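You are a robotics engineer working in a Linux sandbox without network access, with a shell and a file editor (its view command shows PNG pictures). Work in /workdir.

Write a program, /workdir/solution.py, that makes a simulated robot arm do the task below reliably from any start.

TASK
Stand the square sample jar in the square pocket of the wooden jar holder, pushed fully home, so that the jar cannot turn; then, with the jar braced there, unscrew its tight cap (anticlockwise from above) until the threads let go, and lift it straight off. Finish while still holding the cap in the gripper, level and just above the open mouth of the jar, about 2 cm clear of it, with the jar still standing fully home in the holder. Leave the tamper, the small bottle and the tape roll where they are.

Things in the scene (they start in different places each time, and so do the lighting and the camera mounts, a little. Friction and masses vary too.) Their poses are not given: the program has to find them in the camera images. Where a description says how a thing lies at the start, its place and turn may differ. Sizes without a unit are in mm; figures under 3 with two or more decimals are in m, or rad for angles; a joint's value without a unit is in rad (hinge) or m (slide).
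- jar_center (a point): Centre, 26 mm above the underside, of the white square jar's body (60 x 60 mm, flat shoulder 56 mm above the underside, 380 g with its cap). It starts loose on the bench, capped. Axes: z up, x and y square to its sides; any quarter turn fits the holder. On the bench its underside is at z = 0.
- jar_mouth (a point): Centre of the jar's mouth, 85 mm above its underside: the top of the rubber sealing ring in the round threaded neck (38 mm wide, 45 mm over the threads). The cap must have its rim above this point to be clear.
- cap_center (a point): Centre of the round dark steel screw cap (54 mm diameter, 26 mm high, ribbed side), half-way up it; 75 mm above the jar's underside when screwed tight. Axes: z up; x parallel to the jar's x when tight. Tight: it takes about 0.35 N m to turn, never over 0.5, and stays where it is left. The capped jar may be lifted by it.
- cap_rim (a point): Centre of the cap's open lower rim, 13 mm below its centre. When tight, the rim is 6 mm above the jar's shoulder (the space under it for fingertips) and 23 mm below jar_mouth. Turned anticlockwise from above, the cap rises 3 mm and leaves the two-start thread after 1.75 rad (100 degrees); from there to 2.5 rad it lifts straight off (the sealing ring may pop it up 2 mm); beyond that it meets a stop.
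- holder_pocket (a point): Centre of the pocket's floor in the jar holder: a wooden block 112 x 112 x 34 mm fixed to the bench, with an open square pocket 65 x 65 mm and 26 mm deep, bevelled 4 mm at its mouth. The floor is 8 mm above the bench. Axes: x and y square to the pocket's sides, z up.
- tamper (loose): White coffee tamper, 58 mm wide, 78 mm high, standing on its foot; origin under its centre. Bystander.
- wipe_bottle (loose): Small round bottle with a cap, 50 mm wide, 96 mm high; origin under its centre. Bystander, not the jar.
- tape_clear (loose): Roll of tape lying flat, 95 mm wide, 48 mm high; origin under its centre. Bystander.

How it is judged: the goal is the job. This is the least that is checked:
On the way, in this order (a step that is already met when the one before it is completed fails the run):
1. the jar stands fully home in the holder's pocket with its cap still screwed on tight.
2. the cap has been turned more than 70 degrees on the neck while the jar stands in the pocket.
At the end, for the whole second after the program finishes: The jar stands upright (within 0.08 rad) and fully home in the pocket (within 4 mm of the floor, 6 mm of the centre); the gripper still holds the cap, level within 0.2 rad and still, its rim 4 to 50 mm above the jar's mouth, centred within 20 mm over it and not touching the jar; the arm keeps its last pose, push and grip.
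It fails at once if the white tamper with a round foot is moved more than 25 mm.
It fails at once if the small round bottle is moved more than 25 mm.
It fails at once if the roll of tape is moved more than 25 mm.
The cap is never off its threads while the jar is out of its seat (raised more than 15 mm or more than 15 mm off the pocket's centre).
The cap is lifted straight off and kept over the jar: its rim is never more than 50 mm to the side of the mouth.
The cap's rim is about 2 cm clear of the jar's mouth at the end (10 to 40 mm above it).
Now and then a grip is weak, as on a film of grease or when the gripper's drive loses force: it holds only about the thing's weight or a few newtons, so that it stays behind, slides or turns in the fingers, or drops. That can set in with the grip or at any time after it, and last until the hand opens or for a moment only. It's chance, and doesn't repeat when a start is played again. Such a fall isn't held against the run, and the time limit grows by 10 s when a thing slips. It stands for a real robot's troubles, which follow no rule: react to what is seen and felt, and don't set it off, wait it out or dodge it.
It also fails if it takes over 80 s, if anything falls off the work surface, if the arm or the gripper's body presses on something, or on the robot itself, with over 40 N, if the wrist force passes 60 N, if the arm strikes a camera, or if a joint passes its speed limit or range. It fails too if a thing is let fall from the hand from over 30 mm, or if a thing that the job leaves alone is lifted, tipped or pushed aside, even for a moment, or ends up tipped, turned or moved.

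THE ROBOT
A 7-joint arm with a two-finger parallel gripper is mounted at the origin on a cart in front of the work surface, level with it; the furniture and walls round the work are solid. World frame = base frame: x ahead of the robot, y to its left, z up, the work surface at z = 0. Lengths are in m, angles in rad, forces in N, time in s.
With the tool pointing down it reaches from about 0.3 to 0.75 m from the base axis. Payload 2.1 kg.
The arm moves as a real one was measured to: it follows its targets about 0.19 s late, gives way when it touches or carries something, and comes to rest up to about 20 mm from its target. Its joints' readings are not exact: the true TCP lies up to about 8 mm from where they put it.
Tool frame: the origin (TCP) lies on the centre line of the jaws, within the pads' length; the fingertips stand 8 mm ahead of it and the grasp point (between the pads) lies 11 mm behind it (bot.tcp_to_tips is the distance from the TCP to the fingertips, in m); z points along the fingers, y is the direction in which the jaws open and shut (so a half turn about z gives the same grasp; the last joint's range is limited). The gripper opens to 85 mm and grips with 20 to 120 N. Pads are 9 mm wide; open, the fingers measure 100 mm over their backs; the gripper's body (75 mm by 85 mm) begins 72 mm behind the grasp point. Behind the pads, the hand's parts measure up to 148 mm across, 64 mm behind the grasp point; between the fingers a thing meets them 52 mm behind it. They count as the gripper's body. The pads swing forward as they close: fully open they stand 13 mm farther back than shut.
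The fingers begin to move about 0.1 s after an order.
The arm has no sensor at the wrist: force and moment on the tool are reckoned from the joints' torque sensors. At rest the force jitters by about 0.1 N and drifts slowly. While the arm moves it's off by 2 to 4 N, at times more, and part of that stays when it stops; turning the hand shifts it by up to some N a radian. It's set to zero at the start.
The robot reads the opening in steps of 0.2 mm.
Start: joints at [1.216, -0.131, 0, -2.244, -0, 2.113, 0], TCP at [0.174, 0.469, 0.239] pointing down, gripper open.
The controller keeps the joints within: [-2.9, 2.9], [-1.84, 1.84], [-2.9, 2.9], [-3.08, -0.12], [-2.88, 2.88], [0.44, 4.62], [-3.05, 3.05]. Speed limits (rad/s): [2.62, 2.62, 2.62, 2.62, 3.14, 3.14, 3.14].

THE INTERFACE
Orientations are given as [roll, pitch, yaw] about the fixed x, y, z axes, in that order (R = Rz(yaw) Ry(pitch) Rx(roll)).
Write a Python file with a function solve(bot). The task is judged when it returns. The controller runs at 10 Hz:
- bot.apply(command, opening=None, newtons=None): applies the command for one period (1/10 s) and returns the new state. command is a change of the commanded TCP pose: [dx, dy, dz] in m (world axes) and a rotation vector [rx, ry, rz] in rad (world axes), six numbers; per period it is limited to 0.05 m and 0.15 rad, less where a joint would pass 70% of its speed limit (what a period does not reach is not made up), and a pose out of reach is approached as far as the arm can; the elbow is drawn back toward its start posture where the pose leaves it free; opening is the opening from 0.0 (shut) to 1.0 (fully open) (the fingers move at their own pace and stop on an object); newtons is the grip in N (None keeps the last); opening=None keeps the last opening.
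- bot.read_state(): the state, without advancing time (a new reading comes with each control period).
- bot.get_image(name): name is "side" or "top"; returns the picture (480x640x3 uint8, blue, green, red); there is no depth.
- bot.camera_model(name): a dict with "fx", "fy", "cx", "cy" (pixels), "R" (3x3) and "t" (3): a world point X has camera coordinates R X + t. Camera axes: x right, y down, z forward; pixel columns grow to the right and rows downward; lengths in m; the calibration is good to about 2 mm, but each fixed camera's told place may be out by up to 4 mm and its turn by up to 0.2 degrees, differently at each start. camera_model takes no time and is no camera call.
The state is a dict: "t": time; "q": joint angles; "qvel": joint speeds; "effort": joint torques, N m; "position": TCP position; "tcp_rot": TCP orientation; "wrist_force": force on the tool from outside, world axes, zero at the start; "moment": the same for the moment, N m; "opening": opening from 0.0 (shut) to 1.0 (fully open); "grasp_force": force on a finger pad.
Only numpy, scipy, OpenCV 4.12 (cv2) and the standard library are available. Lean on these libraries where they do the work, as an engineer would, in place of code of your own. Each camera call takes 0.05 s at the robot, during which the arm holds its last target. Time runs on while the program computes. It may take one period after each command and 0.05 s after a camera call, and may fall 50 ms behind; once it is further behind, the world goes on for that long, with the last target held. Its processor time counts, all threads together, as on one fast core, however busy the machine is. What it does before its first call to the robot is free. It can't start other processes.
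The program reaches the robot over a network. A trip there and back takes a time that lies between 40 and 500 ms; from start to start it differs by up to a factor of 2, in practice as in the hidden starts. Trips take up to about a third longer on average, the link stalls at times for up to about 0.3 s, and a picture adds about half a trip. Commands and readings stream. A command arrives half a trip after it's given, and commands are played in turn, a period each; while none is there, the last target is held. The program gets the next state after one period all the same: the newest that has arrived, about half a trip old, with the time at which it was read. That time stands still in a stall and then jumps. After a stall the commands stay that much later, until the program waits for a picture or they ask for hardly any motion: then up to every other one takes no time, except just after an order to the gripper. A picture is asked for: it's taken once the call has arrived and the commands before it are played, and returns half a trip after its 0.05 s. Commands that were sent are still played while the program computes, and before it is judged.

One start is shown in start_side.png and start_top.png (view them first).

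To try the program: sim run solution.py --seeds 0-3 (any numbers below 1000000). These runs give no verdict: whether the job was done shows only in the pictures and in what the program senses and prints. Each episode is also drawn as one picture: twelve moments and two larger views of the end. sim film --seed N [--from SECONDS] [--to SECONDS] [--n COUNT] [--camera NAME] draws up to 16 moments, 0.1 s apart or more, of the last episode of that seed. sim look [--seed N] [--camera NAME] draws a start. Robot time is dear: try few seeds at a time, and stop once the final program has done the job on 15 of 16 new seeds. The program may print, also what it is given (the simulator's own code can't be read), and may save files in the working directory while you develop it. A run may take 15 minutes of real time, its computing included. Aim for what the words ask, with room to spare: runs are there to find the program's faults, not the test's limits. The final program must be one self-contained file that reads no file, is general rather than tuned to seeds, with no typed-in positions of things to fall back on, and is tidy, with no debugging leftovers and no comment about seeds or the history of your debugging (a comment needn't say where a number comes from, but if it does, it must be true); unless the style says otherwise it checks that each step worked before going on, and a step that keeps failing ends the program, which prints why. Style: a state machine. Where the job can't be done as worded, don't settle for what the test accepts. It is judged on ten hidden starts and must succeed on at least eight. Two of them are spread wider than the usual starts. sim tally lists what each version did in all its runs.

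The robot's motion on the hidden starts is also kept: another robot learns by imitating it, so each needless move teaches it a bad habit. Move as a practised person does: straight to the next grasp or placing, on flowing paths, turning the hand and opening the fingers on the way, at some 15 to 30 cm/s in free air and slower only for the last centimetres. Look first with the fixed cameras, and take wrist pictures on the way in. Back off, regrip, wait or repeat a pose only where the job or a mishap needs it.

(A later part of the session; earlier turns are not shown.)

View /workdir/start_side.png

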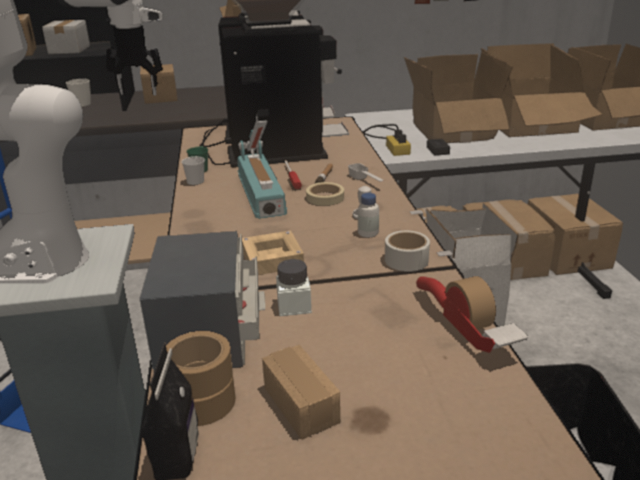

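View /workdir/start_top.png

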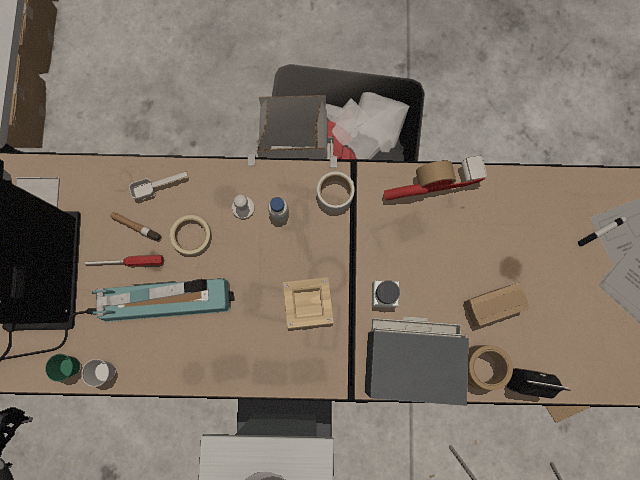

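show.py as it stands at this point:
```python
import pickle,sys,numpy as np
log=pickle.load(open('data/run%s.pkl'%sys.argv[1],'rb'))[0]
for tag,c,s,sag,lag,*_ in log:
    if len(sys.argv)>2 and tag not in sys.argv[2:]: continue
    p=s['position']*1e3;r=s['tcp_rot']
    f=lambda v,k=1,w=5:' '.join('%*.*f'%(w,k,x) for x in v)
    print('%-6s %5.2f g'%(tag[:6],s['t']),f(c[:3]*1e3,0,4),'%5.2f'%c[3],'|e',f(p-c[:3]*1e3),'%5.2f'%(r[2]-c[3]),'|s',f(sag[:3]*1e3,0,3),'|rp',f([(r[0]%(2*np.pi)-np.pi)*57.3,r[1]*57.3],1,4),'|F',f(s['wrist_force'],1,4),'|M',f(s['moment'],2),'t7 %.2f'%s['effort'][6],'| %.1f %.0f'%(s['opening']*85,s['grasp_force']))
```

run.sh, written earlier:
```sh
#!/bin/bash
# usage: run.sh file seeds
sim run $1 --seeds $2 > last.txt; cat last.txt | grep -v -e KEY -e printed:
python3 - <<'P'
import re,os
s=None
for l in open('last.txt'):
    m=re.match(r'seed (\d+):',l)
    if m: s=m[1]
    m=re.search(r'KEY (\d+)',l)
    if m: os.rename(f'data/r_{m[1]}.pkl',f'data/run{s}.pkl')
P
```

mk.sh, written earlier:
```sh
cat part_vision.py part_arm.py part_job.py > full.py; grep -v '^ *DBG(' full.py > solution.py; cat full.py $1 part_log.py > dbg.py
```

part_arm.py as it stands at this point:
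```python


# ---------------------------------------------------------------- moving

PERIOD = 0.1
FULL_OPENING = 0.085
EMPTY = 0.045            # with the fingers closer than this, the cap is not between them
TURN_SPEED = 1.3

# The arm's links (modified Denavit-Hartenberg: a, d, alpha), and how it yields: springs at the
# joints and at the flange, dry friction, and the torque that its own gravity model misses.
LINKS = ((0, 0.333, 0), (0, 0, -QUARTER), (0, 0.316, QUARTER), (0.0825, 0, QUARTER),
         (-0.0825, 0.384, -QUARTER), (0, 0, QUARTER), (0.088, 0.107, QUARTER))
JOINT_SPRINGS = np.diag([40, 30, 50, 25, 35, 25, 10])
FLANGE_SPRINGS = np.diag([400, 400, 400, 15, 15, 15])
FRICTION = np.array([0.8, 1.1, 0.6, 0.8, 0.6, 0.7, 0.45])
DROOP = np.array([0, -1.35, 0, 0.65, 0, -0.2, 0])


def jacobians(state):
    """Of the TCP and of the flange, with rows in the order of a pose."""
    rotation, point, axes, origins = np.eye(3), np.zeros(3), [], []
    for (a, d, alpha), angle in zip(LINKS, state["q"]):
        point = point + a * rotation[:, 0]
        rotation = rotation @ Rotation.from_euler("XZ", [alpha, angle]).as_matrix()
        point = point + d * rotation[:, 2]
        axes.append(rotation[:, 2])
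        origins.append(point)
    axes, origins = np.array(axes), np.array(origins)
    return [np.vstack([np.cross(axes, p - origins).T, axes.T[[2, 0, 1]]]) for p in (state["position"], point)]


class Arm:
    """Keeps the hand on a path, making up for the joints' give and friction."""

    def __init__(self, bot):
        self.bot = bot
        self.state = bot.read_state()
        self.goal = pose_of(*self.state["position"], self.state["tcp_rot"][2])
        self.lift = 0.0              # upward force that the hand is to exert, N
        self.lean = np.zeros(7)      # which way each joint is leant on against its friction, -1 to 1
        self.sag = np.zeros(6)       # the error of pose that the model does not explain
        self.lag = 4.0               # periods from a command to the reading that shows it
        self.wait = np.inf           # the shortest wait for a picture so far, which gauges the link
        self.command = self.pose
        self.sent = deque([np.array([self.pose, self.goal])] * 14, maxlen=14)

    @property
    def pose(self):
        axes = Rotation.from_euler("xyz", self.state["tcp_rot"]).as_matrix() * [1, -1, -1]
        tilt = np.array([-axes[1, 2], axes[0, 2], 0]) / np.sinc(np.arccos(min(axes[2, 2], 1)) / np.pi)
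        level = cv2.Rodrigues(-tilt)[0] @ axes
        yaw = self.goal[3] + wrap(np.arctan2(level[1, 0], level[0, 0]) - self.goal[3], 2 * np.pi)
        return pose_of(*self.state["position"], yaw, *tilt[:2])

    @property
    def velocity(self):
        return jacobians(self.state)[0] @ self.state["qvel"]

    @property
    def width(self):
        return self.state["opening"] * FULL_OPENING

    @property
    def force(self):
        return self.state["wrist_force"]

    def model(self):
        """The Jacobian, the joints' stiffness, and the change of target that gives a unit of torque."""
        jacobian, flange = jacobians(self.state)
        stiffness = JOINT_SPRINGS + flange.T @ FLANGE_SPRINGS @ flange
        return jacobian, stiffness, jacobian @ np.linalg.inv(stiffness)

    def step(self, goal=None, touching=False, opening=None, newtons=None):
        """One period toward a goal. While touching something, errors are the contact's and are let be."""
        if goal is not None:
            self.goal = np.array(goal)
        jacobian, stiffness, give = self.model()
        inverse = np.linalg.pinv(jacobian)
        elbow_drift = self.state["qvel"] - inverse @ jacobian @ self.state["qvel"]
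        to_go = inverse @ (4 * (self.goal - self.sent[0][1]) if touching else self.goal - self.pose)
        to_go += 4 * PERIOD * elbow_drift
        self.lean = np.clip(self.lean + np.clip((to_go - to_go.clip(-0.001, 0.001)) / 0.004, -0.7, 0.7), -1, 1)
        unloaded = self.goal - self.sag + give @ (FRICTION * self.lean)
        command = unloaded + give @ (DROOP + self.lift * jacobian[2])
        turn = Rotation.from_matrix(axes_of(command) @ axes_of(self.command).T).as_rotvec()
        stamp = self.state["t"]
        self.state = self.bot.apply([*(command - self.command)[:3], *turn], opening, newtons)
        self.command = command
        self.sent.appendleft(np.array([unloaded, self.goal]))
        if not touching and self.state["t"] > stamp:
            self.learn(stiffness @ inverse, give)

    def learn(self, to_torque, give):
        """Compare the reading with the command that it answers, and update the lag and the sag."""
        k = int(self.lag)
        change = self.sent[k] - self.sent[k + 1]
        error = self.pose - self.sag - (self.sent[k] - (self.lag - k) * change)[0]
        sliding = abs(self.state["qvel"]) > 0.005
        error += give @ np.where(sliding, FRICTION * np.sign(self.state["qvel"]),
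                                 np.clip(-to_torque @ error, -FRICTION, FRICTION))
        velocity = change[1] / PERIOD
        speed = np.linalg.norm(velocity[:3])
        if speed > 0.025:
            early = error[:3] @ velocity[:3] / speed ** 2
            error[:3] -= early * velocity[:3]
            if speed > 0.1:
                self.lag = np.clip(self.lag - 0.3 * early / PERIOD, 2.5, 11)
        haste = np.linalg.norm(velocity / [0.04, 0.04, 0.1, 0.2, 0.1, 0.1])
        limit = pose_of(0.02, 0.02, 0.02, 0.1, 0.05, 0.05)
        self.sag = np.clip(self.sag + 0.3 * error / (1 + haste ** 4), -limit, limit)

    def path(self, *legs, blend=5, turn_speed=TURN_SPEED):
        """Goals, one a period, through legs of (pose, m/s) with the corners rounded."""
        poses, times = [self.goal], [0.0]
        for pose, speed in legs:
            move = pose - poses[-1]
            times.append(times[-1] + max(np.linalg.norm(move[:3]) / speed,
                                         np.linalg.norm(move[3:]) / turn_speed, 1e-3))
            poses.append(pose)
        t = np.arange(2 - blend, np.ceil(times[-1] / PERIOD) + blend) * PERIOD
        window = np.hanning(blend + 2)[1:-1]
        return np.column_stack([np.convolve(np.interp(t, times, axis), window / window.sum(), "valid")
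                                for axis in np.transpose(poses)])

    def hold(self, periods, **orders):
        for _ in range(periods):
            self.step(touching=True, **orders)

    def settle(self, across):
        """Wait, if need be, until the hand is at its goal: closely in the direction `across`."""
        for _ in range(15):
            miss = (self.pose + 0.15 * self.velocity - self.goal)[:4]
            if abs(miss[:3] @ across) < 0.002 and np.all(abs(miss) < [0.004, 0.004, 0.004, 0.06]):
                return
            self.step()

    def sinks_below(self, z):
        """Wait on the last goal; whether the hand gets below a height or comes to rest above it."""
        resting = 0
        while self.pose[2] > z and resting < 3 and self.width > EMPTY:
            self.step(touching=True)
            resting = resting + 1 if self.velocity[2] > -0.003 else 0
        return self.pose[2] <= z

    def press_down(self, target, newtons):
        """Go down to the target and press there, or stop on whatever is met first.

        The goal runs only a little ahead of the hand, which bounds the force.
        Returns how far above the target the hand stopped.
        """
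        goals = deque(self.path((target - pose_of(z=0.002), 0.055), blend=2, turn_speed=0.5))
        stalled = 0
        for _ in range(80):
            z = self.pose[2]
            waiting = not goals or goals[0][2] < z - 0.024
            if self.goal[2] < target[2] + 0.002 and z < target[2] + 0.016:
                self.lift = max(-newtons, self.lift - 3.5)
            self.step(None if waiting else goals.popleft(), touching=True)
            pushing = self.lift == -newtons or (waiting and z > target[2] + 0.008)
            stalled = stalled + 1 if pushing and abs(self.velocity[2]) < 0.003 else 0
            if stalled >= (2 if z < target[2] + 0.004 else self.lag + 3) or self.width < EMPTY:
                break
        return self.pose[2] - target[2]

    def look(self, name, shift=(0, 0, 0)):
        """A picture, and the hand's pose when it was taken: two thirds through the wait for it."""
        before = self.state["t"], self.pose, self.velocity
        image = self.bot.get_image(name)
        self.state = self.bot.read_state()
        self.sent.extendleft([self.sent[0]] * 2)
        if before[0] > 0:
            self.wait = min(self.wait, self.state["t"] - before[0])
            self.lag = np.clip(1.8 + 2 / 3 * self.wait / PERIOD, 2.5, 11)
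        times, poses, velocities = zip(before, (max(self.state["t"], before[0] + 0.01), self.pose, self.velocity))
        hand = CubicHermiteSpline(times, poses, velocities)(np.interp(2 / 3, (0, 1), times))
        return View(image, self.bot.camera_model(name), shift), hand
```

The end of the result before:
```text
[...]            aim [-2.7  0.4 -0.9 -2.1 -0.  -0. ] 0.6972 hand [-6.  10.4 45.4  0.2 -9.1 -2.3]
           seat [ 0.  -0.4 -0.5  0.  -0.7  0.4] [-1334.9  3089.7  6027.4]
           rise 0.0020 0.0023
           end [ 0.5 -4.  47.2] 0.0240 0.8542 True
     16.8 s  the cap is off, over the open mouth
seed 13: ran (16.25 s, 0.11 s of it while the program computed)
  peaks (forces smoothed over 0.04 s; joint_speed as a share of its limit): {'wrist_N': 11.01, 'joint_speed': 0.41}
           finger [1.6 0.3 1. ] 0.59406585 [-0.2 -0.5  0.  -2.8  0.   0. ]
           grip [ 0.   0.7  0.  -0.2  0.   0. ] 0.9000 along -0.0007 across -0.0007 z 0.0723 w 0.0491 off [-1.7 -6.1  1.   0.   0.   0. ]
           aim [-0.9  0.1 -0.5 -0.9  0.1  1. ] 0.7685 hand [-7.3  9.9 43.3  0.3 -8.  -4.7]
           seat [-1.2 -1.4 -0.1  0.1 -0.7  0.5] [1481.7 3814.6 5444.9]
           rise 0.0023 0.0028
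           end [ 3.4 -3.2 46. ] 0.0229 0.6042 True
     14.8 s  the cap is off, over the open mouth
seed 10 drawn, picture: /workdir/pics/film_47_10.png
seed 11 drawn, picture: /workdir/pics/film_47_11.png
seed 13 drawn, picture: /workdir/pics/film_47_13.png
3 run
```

```bash
cd /workdir && for s in 10 13; do python3 show.py $s carry aim insert press_home | tail -n +12 | cut -c1-160; done; sim film --seed 13 --from 8 --to 12 --n 12 --camera side
```

```text
carry   7.83 g  501 -120  132 -0.06 |e  10.2 -54.7   6.5 -0.01 |s   0   2  -0 |rp -5.2 -1.5 |F  0.8  0.6 -4.3 |M  0.40 -0.06  0.03 t7 0.47 | 49.6 115
carry   7.92 g  501 -115  129 -0.06 |e   9.1 -36.3   7.8 -0.00 |s   0   2  -0 |rp -6.5 -2.3 |F  0.3  1.4 -3.0 |M  0.33  0.12 -0.03 t7 0.29 | 49.6 115
carry   8.03 g  501 -114  126 -0.06 |e   5.9 -16.1   8.5  0.00 |s   0   2  -0 |rp -7.5 -2.9 |F  0.1  1.5 -3.7 |M  0.56  0.16  0.05 t7 0.41 | 49.6 115
carry   8.13 g  501 -114  124 -0.06 |e   2.9  -3.9   8.7  0.01 |s   0   2  -0 |rp -8.1 -3.3 |F -0.1  2.6 -4.0 |M  0.50  0.14 -0.10 t7 0.29 | 49.6 115
carry   8.23 g  501 -114  124 -0.06 |e   0.7   1.5   7.7  0.01 |s   0   2  -0 |rp -8.4 -3.7 |F  0.0  2.0 -3.1 |M  0.39  0.24 -0.08 t7 0.33 | 49.6 115
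carry   8.33 g  501 -114  124 -0.06 |e  -0.7   2.4   5.8  0.01 |s   0   2   0 |rp -8.5 -3.9 |F  0.9  0.9 -2.4 |M  0.13  0.46  0.02 t7 0.45 | 49.6 115
insert  8.73 g  501 -114  123 -0.06 |e  -2.0   1.4   4.2  0.01 |s   0   2   0 |rp -8.4 -4.1 |F  0.4  1.5 -1.8 |M -0.00  0.43 -0.17 t7 0.22 | 49.6 115
insert  8.83 g  501 -114  120 -0.06 |e  -2.1   1.0   7.2  0.01 |s   0   1   0 |rp -8.4 -4.2 |F -0.2  1.3 -2.3 |M  0.06  0.33 -0.21 t7 0.20 | 49.6 115
insert  8.93 g  501 -114  116 -0.06 |e  -2.2   1.0  11.2  0.01 |s  -0   1   0 |rp -8.4 -4.2 |F -0.3  1.3 -2.1 |M  0.07  0.35 -0.20 t7 -0.05 | 49.6 115
insert  9.03 g  501 -114  112 -0.06 |e  -1.7   0.2  14.2  0.01 |s  -0   1   0 |rp -8.4 -4.2 |F -0.0  1.0 -1.6 |M  0.09  0.39 -0.13 t7 -0.14 | 49.6 115
insert  9.13 g  500 -112  110 -0.06 |e  -0.2  -1.7  14.0  0.01 |s   0   1   0 |rp -8.4 -4.3 |F -0.1 -0.0 -2.1 |M  0.26  0.32  0.00 t7 0.03 | 49.6 115
insert  9.23 g  499 -109  109 -0.06 |e   1.7  -4.1  11.5  0.01 |s  -0   1   0 |rp -8.3 -4.3 |F -0.2 -0.9 -3.0 |M  0.44  0.19  0.07 t7 0.24 | 49.6 115
insert  9.33 g  498 -107  108 -0.06 |e   3.3  -6.2   8.6  0.01 |s  -1   1   0 |rp -8.2 -4.3 |F  0.7 -0.8 -5.5 |M  0.62 -0.03  0.12 t7 0.52 | 49.6 115
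insert  9.43 g  498 -106  105 -0.06 |e   3.4  -6.6   6.8  0.01 |s  -1   1   0 |rp -8.1 -4.3 |F  0.6 -0.1 -5.1 |M  0.51  0.06  0.05 t7 0.51 | 49.6 115
insert  9.53 g  498 -106  102 -0.06 |e   1.9  -5.7   7.3  0.01 |s  -1   1   0 |rp -8.1 -4.2 |F  0.6  0.1 -6.2 |M  0.63 -0.05  0.04 t7 0.39 | 49.6 115
insert  9.63 g  498 -107   98 -0.06 |e   0.5  -3.7   9.4  0.01 |s  -1   1   0 |rp -8.3 -4.1 |F  0.3  1.0 -6.3 |M  0.58 -0.14 -0.09 t7 0.28 | 49.6 115
insert  9.73 g  498 -108   96 -0.06 |e  -0.2  -1.4  10.4  0.01 |s  -1   1   0 |rp -8.4 -4.1 |F  0.1  0.8 -4.9 |M  0.54  0.01 -0.05 t7 0.42 | 49.6 115
insert  9.82 g  498 -108   96 -0.06 |e   0.0  -0.5   9.6  0.01 |s  -1   1   0 |rp -8.4 -4.2 |F -0.5  0.8 -4.5 |M  0.45 -0.08 -0.15 t7 0.26 | 49.6 115
insert  9.93 g  498 -108   96 -0.06 |e   0.4  -0.2   7.2  0.01 |s  -1   1   0 |rp -8.4 -4.3 |F -1.1  0.7 -3.9 |M  0.28 -0.08 -0.27 t7 0.16 | 49.6 115
press_ 10.03 g  499 -110   94 -0.06 |e  -0.0   2.0   6.0  0.01 |s  -1   1   0 |rp -8.4 -4.3 |F -0.8  0.9 -3.5 |M  0.20 -0.09 -0.28 t7 0.14 | 49.6 115
press_ 10.13 g  501 -113   90 -0.06 |e  -1.5   5.4   7.6  0.01 |s  -1   1   0 |rp -8.4 -4.3 |F -0.8  0.7 -3.8 |M  0.11 -0.15 -0.31 t7 0.13 | 49.6 115
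press_ 10.23 g  503 -117   86 -0.06 |e  -3.4   8.7  10.3  0.01 |s  -1   1   0 |rp -8.3 -4.2 |F  0.2  1.2 -3.5 |M  0.25 -0.29 -0.24 t7 -0.40 | 49.6 115
press_ 10.32 g  504 -120   83 -0.06 |e  -4.8  11.3  13.0  0.01 |s  -1   1   0 |rp -7.9 -4.2 |F -0.0  1.9 -3.5 |M  0.03 -0.16 -0.28 t7 -1.02 | 49.6 115
press_ 10.43 g  505 -121   82 -0.06 |e  -5.1  10.4  13.2  0.00 |s  -1   1   0 |rp -6.2 -3.5 |F -0.4  2.7 -4.2 |M  0.10 -0.50 -0.49 t7 -1.14 | 49.6 115
press_ 10.53 g  505 -121   82 -0.06 |e  -4.3   6.1  11.7  0.01 |s  -1   1   0 |rp -4.1 -2.2 |F -0.1  2.2 -4.7 |M  0.14 -0.24 -0.33 t7 -0.72 | 49.6 115
press_ 10.63 g  505 -121   82 -0.06 |e  -3.3   1.2   8.6  0.00 |s  -1   1   0 |rp -2.2 -1.0 |F  1.1  3.8 -3.0 |M  1.09 -0.38 -0.20 t7 -0.60 | 49.6 115
press_ 10.72 g  505 -121   82 -0.06 |e  -1.9  -0.4   3.7  0.00 |s  -1   1   0 |rp -1.1 -0.2 |F  1.9  2.6 -2.2 |M  0.68 -0.25 -0.07 t7 -0.45 | 49.6 115
press_ 10.83 g  505 -121   82 -0.06 |e  -1.3  -0.9  -0.8  0.00 |s  -1   1   0 |rp -0.7  0.4 |F -2.4  1.9 14.3 |M  0.18  1.22 -0.03 t7 -0.42 | 49.6 117
press_ 10.93 g  505 -121   82 -0.06 |e  -1.1  -1.0   0.6  0.01 |s  -1   1   0 |rp -0.6  0.7 |F -2.4  0.9 12.5 |M -0.05  0.87 -0.09 t7 -0.47 | 49.6 116
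press_ 11.03 g  505 -121   82 -0.06 |e  -1.2  -0.9   0.6  0.01 |s  -1   1   0 |rp -0.5  0.8 |F -2.0  0.4 12.3 |M -0.19  0.64 -0.09 t7 -0.48 | 49.6 116
press_ 11.13 g  505 -121   82 -0.06 |e  -1.2  -0.9   0.6  0.01 |s  -1   1   0 |rp -0.5  0.7 |F -1.9  0.6 12.3 |M -0.20  0.64 -0.12 t7 -0.51 | 49.6 116
carry   8.02 g  580  -63  131 -0.07 |e -19.8 -89.4   5.3 -0.01 |s   0   1   0 |rp -2.7 -1.3 |F  3.7  1.9 -3.5 |M  0.17  0.05 -0.37 t7 0.10 | 49.1 114
carry   8.10 g  584  -47  131 -0.07 |e -19.9 -82.8   4.9 -0.01 |s   0   1   0 |rp -3.6 -1.6 |F  1.5  1.7 -1.4 |M  0.28  0.40 -0.25 t7 0.24 | 49.1 114
carry   8.21 g  587  -35  130 -0.07 |e -16.2 -66.2   3.6 -0.01 |s   0   1   0 |rp -4.8 -2.6 |F  3.1  2.8 -3.4 |M  0.36  0.12 -0.36 t7 0.06 | 49.1 114
carry   8.32 g  589  -29  128 -0.07 |e -12.6 -47.5   3.9 -0.00 |s   0   1   0 |rp -5.9 -3.4 |F  4.5  4.1 -3.6 |M  0.45  0.14 -0.51 t7 -0.13 | 49.1 114
carry   8.41 g  589  -26  125 -0.07 |e -10.2 -31.7   6.6  0.00 |s   0   1   0 |rp -6.6 -3.9 |F  4.9  2.9 -4.3 |M  0.50  0.07 -0.29 t7 0.09 | 49.1 114
carry   8.52 g  590  -26  123 -0.07 |e  -7.5 -15.1   9.7  0.00 |s   0   1   0 |rp -7.2 -4.4 |F  3.9  3.2 -3.9 |M  0.55  0.11 -0.30 t7 0.13 | 49.1 114
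carry   8.62 g  590  -26  122 -0.07 |e  -5.8  -4.4  11.4  0.01 |s   0   1   0 |rp -7.6 -4.8 |F  3.3  3.0 -3.9 |M  0.57  0.13 -0.28 t7 0.07 | 49.1 114
carry   8.71 g  590  -26  121 -0.07 |e  -4.9   0.7  11.6  0.01 |s   0   1   0 |rp -7.7 -5.1 |F  3.0  1.9 -2.9 |M  0.55  0.22 -0.15 t7 0.24 | 49.1 114
insert  9.19 g  590  -26  120 -0.07 |e  -2.8   3.1  -1.0  0.01 |s  -0   1   0 |rp -7.7 -5.0 |F  3.4  2.9 -3.6 |M  0.46  0.24 -0.41 t7 0.01 | 49.1 114
insert  9.30 g  590  -26  117 -0.07 |e  -2.6   3.1   2.2  0.01 |s   0   1  -0 |rp -7.7 -5.0 |F  3.3  2.3 -3.9 |M  0.45  0.18 -0.36 t7 0.09 | 49.1 114
insert  9.40 g  590  -26  113 -0.07 |e  -2.3   3.1   6.7  0.01 |s  -1   1  -0 |rp -7.7 -5.1 |F  3.1  2.5 -4.3 |M  0.45  0.08 -0.36 t7 -0.07 | 49.1 114
insert  9.49 g  590  -25  110 -0.07 |e  -1.9   2.3  10.3  0.01 |s  -1   1  -0 |rp -7.7 -5.1 |F  2.9  2.6 -4.2 |M  0.46  0.11 -0.37 t7 -0.18 | 49.1 114
insert  9.60 g  589  -23  108 -0.07 |e  -0.5  -0.3  11.8  0.01 |s  -1   1  -0 |rp -7.7 -5.2 |F  3.3  2.6 -3.9 |M  0.45  0.12 -0.39 t7 -0.33 | 49.1 114
insert  9.69 g  588  -21  107 -0.07 |e   1.5  -3.7  11.5  0.01 |s  -1   1  -0 |rp -7.7 -5.3 |F  3.9  2.1 -2.8 |M  0.44  0.26 -0.34 t7 -0.09 | 49.1 114
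insert  9.79 g  586  -19  105 -0.07 |e   3.4  -7.0  10.0  0.01 |s  -1   1  -0 |rp -7.6 -5.3 |F  3.9  2.2 -2.6 |M  0.43  0.31 -0.34 t7 -0.01 | 49.1 114
insert  9.89 g  586  -18  103 -0.07 |e   4.5  -8.5   8.8  0.01 |s  -1   1  -0 |rp -7.6 -5.3 |F  4.5  2.5 -2.2 |M  0.42  0.40 -0.45 t7 0.00 | 49.1 114
insert 10.00 g  586  -18  100 -0.07 |e   4.3  -7.8   8.9  0.00 |s  -1   1  -0 |rp -7.6 -5.3 |F  4.4  2.3 -2.3 |M  0.43  0.38 -0.39 t7 0.09 | 49.1 114
insert 10.10 g  586  -19   96 -0.07 |e   3.2  -5.9  10.3  0.00 |s  -1   1  -0 |rp -7.7 -5.3 |F  4.3  1.9 -1.2 |M  0.23  0.24 -0.34 t7 0.13 | 49.1 115
insert 10.19 g  587  -20   94 -0.07 |e   1.9  -3.4  11.1  0.01 |s  -1   1  -0 |rp -7.8 -5.3 |F  3.4  2.7 -3.4 |M  0.45  0.22 -0.41 t7 0.04 | 49.1 115
insert 10.29 g  587  -20   93 -0.07 |e   0.6  -0.8   9.8  0.01 |s  -1   1  -0 |rp -7.8 -5.3 |F  3.6  3.5 -3.2 |M  0.51  0.26 -0.49 t7 -0.07 | 49.1 115
insert 10.40 g  587  -20   93 -0.07 |e   0.6   0.0   7.3  0.01 |s  -1   1  -0 |rp -7.8 -5.4 |F  3.0  3.1 -2.6 |M  0.30  0.25 -0.48 t7 -0.04 | 49.1 115
press_ 10.50 g  588  -21   92 -0.07 |e  -0.2   0.8   6.5  0.01 |s  -1   1  -0 |rp -7.8 -5.4 |F  2.8  3.0 -3.2 |M  0.46  0.21 -0.44 t7 -0.04 | 49.1 115
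press_ 10.59 g  590  -25   88 -0.07 |e  -2.2   3.3   7.9  0.01 |s  -1   1  -0 |rp -7.8 -5.3 |F  3.6  2.1 -3.0 |M  0.43  0.22 -0.34 t7 0.03 | 49.1 114
press_ 10.69 g  592  -28   84 -0.07 |e  -4.2   6.3  10.0  0.01 |s  -1   1  -0 |rp -7.8 -5.3 |F  4.2  2.2 -3.3 |M  0.42  0.05 -0.32 t7 -0.09 | 49.1 114
press_ 10.78 g  594  -31   81 -0.07 |e  -6.2   9.0  12.6  0.00 |s  -1   1  -0 |rp -7.7 -5.3 |F  4.6  2.4 -3.5 |M  0.24 -0.26 -0.32 t7 -0.92 | 49.1 114
press_ 10.89 g  594  -32   79 -0.07 |e  -6.1   9.9  13.2 -0.00 |s  -1   1  -0 |rp -6.5 -4.8 |F  4.8  3.5 -3.2 |M  0.28 -0.26 -0.40 t7 -0.97 | 49.1 114
press_ 10.98 g  594  -32   79 -0.07 |e  -5.3   7.2  12.1  0.00 |s  -1   1  -0 |rp -4.8 -3.6 |F  5.3  4.6 -2.7 |M  0.38 -0.18 -0.58 t7 -1.02 | 49.1 114
press_ 11.09 g  594  -32   79 -0.07 |e  -4.2   1.7   9.5  0.00 |s  -1   1  -0 |rp -2.8 -1.8 |F  3.4  5.1 -3.1 |M  0.82 -0.06 -0.52 t7 -0.99 | 49.1 115
press_ 11.19 g  594  -32   79 -0.07 |e  -2.3  -1.1   5.1  0.00 |s  -1   1  -0 |rp -1.3 -0.7 |F  3.1  4.7 -2.1 |M  0.97 -0.13 -0.35 t7 -0.73 | 49.1 115
press_ 11.29 g  594  -32   79 -0.07 |e  -0.9  -1.5   0.6  0.00 |s  -1   1  -0 |rp -0.7 -0.0 |F -1.2  5.3 11.9 |M  0.55  1.23 -0.60 t7 -0.98 | 49.1 116
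press_ 11.40 g  594  -32   79 -0.07 |e  -1.2  -1.4   1.9  0.00 |s  -1   1  -0 |rp -0.7  0.4 |F  1.5  3.8  5.4 |M  0.22  0.30 -0.49 t7 -0.87 | 49.1 115
picture: /workdir/pics/part_0_13.png
```

View /workdir/pics/part_0_13.png

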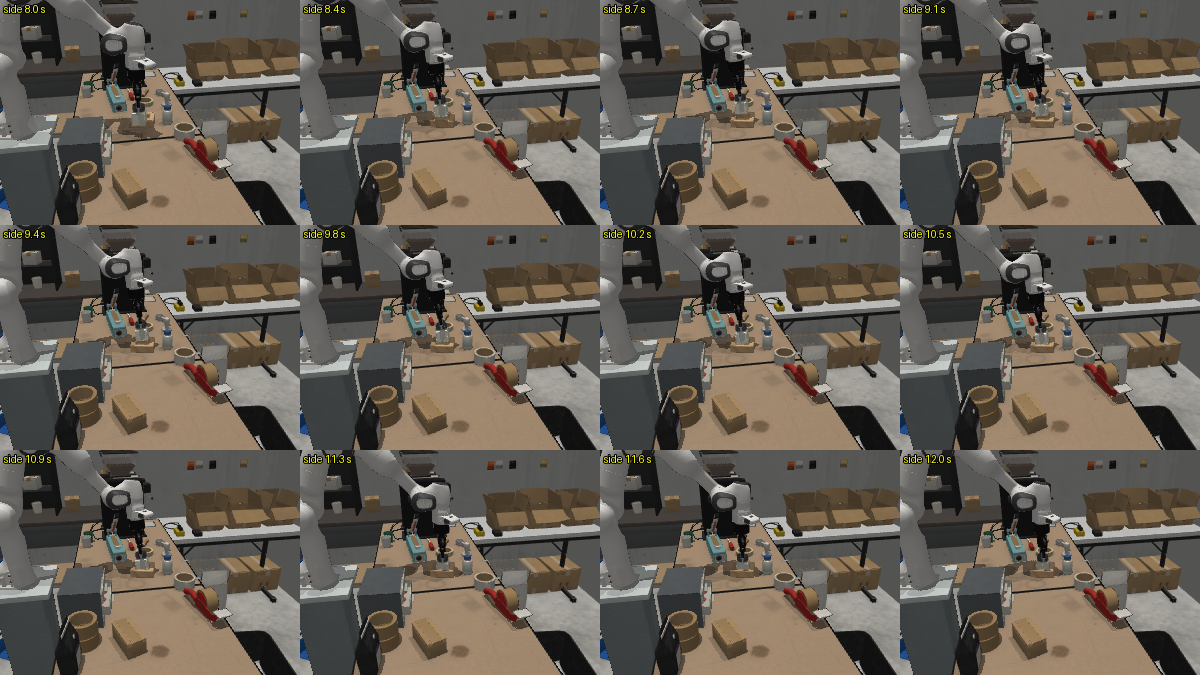

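```bash
cd /workdir && sed -i 's/while self.pose\[2\] > z and resting < 3 and/while self.pose[2] > z and resting < self.lag and/' part_arm.py && cat > inj_t.py <<'P'

# fault injection: (state, first step, steps or None = until the hand opens, kind)
FAULT=__FAULT__
def INJECT(p,o,n):
    d=p.__dict__.setdefault('inj',dict(k=0,on=False,done=False,o=1.0,n=110,left=0,w=0,tail=0))
    if o is not None: d['o']=o
    if n is not None: d['n']=n
    tag,first,steps,kind=FAULT
    if p.tag==tag and not d['done'] and not d['on']:
        d['k']+=1
        if d['k']>first: d.update(on=True,left=steps or 9999,w=p.arm.state['opening']); print('   INJECT on',p.arm.state['t'])
    def fake(st):
        if d['on'] or d['tail']>0:
            d['tail']-=not d['on']
            if kind!='drop' and st['opening']>=d['w']-0.01 and d['o']==0:
                st['opening']=d['w']; st['grasp_force']=10. if kind=='drive' else 112.
        return st
    p.fake=fake
    if d['on']:
        d['left']-=1
        if d['left']<0 or d['o']>0:
            d.update(on=False,done=True,tail=7); return d['o'],d['n']
        return 0.70,d['n']
    return o,n
P
cat > inj.sh <<'P'
sed "s/__FAULT__/$2/" inj_t.py > inj.py; sh mk.sh inj.py; echo "=== $2"; ./run.sh dbg.py $1
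P
sh inj.sh 20 "('carry',0,6,'grease')"; sh inj.sh 21 "('carry',8,2,'drop')"; sh inj.sh 22 "('unscrew',6,None,'grease')"
```

```text
=== ('carry',0,6,'grease')
seed 20: ran (33.39 s, 0.39 s of it while the program computed)
  peaks (forces smoothed over 0.04 s; joint_speed as a share of its limit): {'wrist_N': 8.94, 'joint_speed': 0.41}
           finger [ 2.5 -2.5 -3.4] 0.56447417 [-0.2  0.1  0.  -1.6  0.   0. ]
           grip [-0.3 -1.5  0.   0.2  0.   0. ] 0.9661 along 0.0019 across -0.0003 z 0.0723 w 0.0488 off [-2.3 -0.6  5.4  0.   0.   0. ]
       INJECT on 7.2083
      8.2 s  the jar has slipped out
           pocket? [-1.1  0.   4.5  0.   0.   0. ] 0.4375
           again [ 530.8 -405.3    0.    73.5    0.     0. ] 0.9065
           finger [-0.6  1.4  2. ] 0.53964216 [-0.  0.  0. -0.  0.  0.]
           grip [ 0.4 -2.5  0.   0.2  0.   0. ] 0.8983 along 0.0013 across 0.0001 z 0.0723 w 0.0493 off [-1.5 -0.7  3.4  0.   0.   0. ]
           aim [-4.6  0.4 -1.1  7.8  0.  -0. ] 0.6514 hand [ 1.1  6.2 43.8  0.1 -6.8  6.5]
     16.0 s  the jar hangs askew
           pocket? [-1.1  0.   0.8  0.   0.   0. ] 0.4167
           again [ 534.1 -160.5    0.    89.2    0.     0. ] 0.7290
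           finger [-1.9  0.8  1.3] 0.595208 [ 0.1  0.1  0.  -0.   0.   0. ]
           grip [ 0.4 -3.6  0.  -0.1  0.   0. ] 0.8475 along 0.0025 across -0.0012 z 0.0737 w 0.0484 off [0.6 1.  2.1 0.  0.  0. ]
           aim [-1.6  0.1 -1.   0.3 -0.  -0.1] 0.7222 hand [ 3.1  7.8 41.4  0.1 -6.7  6.5]
           seat [ 0.5 -1.1 -0.6  0.3  0.1  0.2] [ 5954.1  -488.9 10370.9]
           rise 0.0024 0.0025
           end [ 3.7 -3.9 46.9] 0.0248 0.6042 True
     32.0 s  the cap is off, over the open mouth
seed 20 drawn, picture: /workdir/pics/film_48_20.png
1 run
=== ('carry',8,2,'drop')
seed 21: ran (27.51 s, 0.22 s of it while the program computed)
  peaks (forces smoothed over 0.04 s; joint_speed as a share of its limit): {'wrist_N': 10.48, 'joint_speed': 0.41}
           finger [4.1 0.4 1.8] 0.69970787 [ 0.  -0.   0.   0.1  0.   0. ]
           grip [ 0.5  4.   0.  -0.1  0.   0. ] 0.9831 along -0.0040 across 0.0004 z 0.0735 w 0.0499 off [-4.7 -9.5  0.2  0.   0.   0. ]
      7.3 s  the grip has weakened
           pocket? [-8.6  0.   8.1  0.   0.   0. ] 0.2917
           again [ 568.8 -335.8    0.    65.7    0.     0. ] 0.8318
           finger [ 0.7 -1.  -1.5] 0.67958707 [ 0.1  0.3  0.  -0.6  0.   0. ]
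           grip [0.6 0.3 0.  0.2 0.  0. ] 0.9661 along -0.0005 across -0.0008 z 0.0728 w 0.0494 off [-5.4 -8.9  1.7  0.   0.   0. ]
       INJECT on 12.6833
     13.0 s  the grip has weakened
           pocket? [-2.   0.   6.7  0.   0.   0. ] 0.3750
           again [ 583.9 -303.9    0.    71.3    0.     0. ] 0.8224
           finger [-1.2  0.3  0.3] 0.7301634 [-0.   0.   0.  -0.3  0.   0. ]
           grip [ 0.6  0.7  0.  -0.4  0.   0. ] 0.9667 along 0.0002 across 0.0007 z 0.0714 w 0.0498 off [-4.3 -9.1  1.4  0.   0.   0. ]
           aim [-2.2  0.2 -1.8 -0.9  0.3  1.2] 0.7431 hand [-3.7  9.6 42.5  0.  -8.5 -3.3]
           seat [-0.5 -2.2 -1.4 -0.  -0.5  0.3] [  694.1 -1780.1  8752.3]
           rise 0.0022 0.0023
           end [ 1.3 -3.2 44.8] 0.0185 0.6042 True
     26.1 s  the cap is off, over the open mouth
seed 21 drawn, picture: /workdir/pics/film_49_21.png
1 run
=== ('unscrew',6,None,'grease')
seed 22: ran (70.83 s, 0.17 s of it while the program computed)
  peaks (forces smoothed over 0.04 s; joint_speed as a share of its limit): {'wrist_N': 8.97, 'joint_speed': 0.56}
           finger [ 1.2 -0.2 -0. ] 0.33994472 [-0.2 -0.3  0.  -1.3  0.   0. ]
           grip [-0.7 -1.   0.   0.   0.   0. ] 0.9833 along 0.0013 across -0.0003 z 0.0721 w 0.0496 off [-0.9 -3.5  2.   0.   0.   0. ]
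           aim [-3.   0.4 -2.8  0.5  1.9  0.8] 0.6514 hand [ 2.8 10.1 43.6  0.2 -7.9  5.6]
           seat [ 1.   1.9 -1.2  0.1  0.1 -0.1] [1011.8 1033.6 9516.6]
       INJECT on 13.3917
     13.9 s  the fingers slip on the cap
     24.6 s  the jar has come up with the cap
           aim [-3.9  0.5 -4.3 -8.9  1.2  1. ] 0.6916 hand [ 2.  -2.8 44.7  3.4 -0.1 -0. ]
     25.0 s  the jar hangs askew
           pocket? [0.9 0.  4.6 0.  0.  0. ] 0.1875
           again [ 620.4 -173.5    0.    39.     0.     0. ] 0.6514
           finger [-0.4  0.1 -0. ] 0.30223468 [ 0.1 -0.1  0.   2.5  0.   0. ]
           grip [1.5 0.8 0.  0.4 0.  0. ] 0.8689 along 0.0010 across 0.0004 z 0.0740 w 0.0493 off [-0.3 -2.6  2.   0.   0.   0. ]
           aim [-1.3  0.2 -3.   8.2  0.3  0.5] 0.6818 hand [ 3.6  8.6 43.   8.  -7.9  5.8]
     39.2 s  the jar hangs askew
           pocket? [-5.   0.   4.6  0.   0.   0. ] 0.1667
           again [ 617.3 -171.6    0.    51.1    0.     0. ] 0.6667
           finger [0.4 0.2 0.7] 0.33780047 [-0.   0.2  0.  -0.3  0.   0. ]
           grip [ 0.6  2.1  0.  -0.1  0.   0. ] 0.9000 along 0.0006 across 0.0001 z 0.0729 w 0.0489 off [-0.7 -2.3  1.3  0.   0.   0. ]
           aim [ 3.8 -0.5 -2.6  0.8 -2.  -2.6] 0.6636 hand [ 3.7  9.9 43.9  7.7 -8.   5.7]
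     54.4 s  the jar has landed on the pocket's edge
           landed [ 0.5  1.9 -2.6  7.1 -0.3 -0.1]
           aim [-0.   0.  -1.3 -1.9 -2.2 -3.1] 0.6636 hand [ 6.3  6.8 35.8  8.6 -7.9  5.3]
           seat [ 1.1 -2.5 -1.3  7.8  0.1 -0.1] [2661.   809.9 7409.9]
           end [ 8.2 -5.7 45. ] 0.0242 0.5208 True
     69.4 s  the cap is off, over the open mouth
seed 22 drawn, picture: /workdir/pics/film_50_22.png
1 run
```

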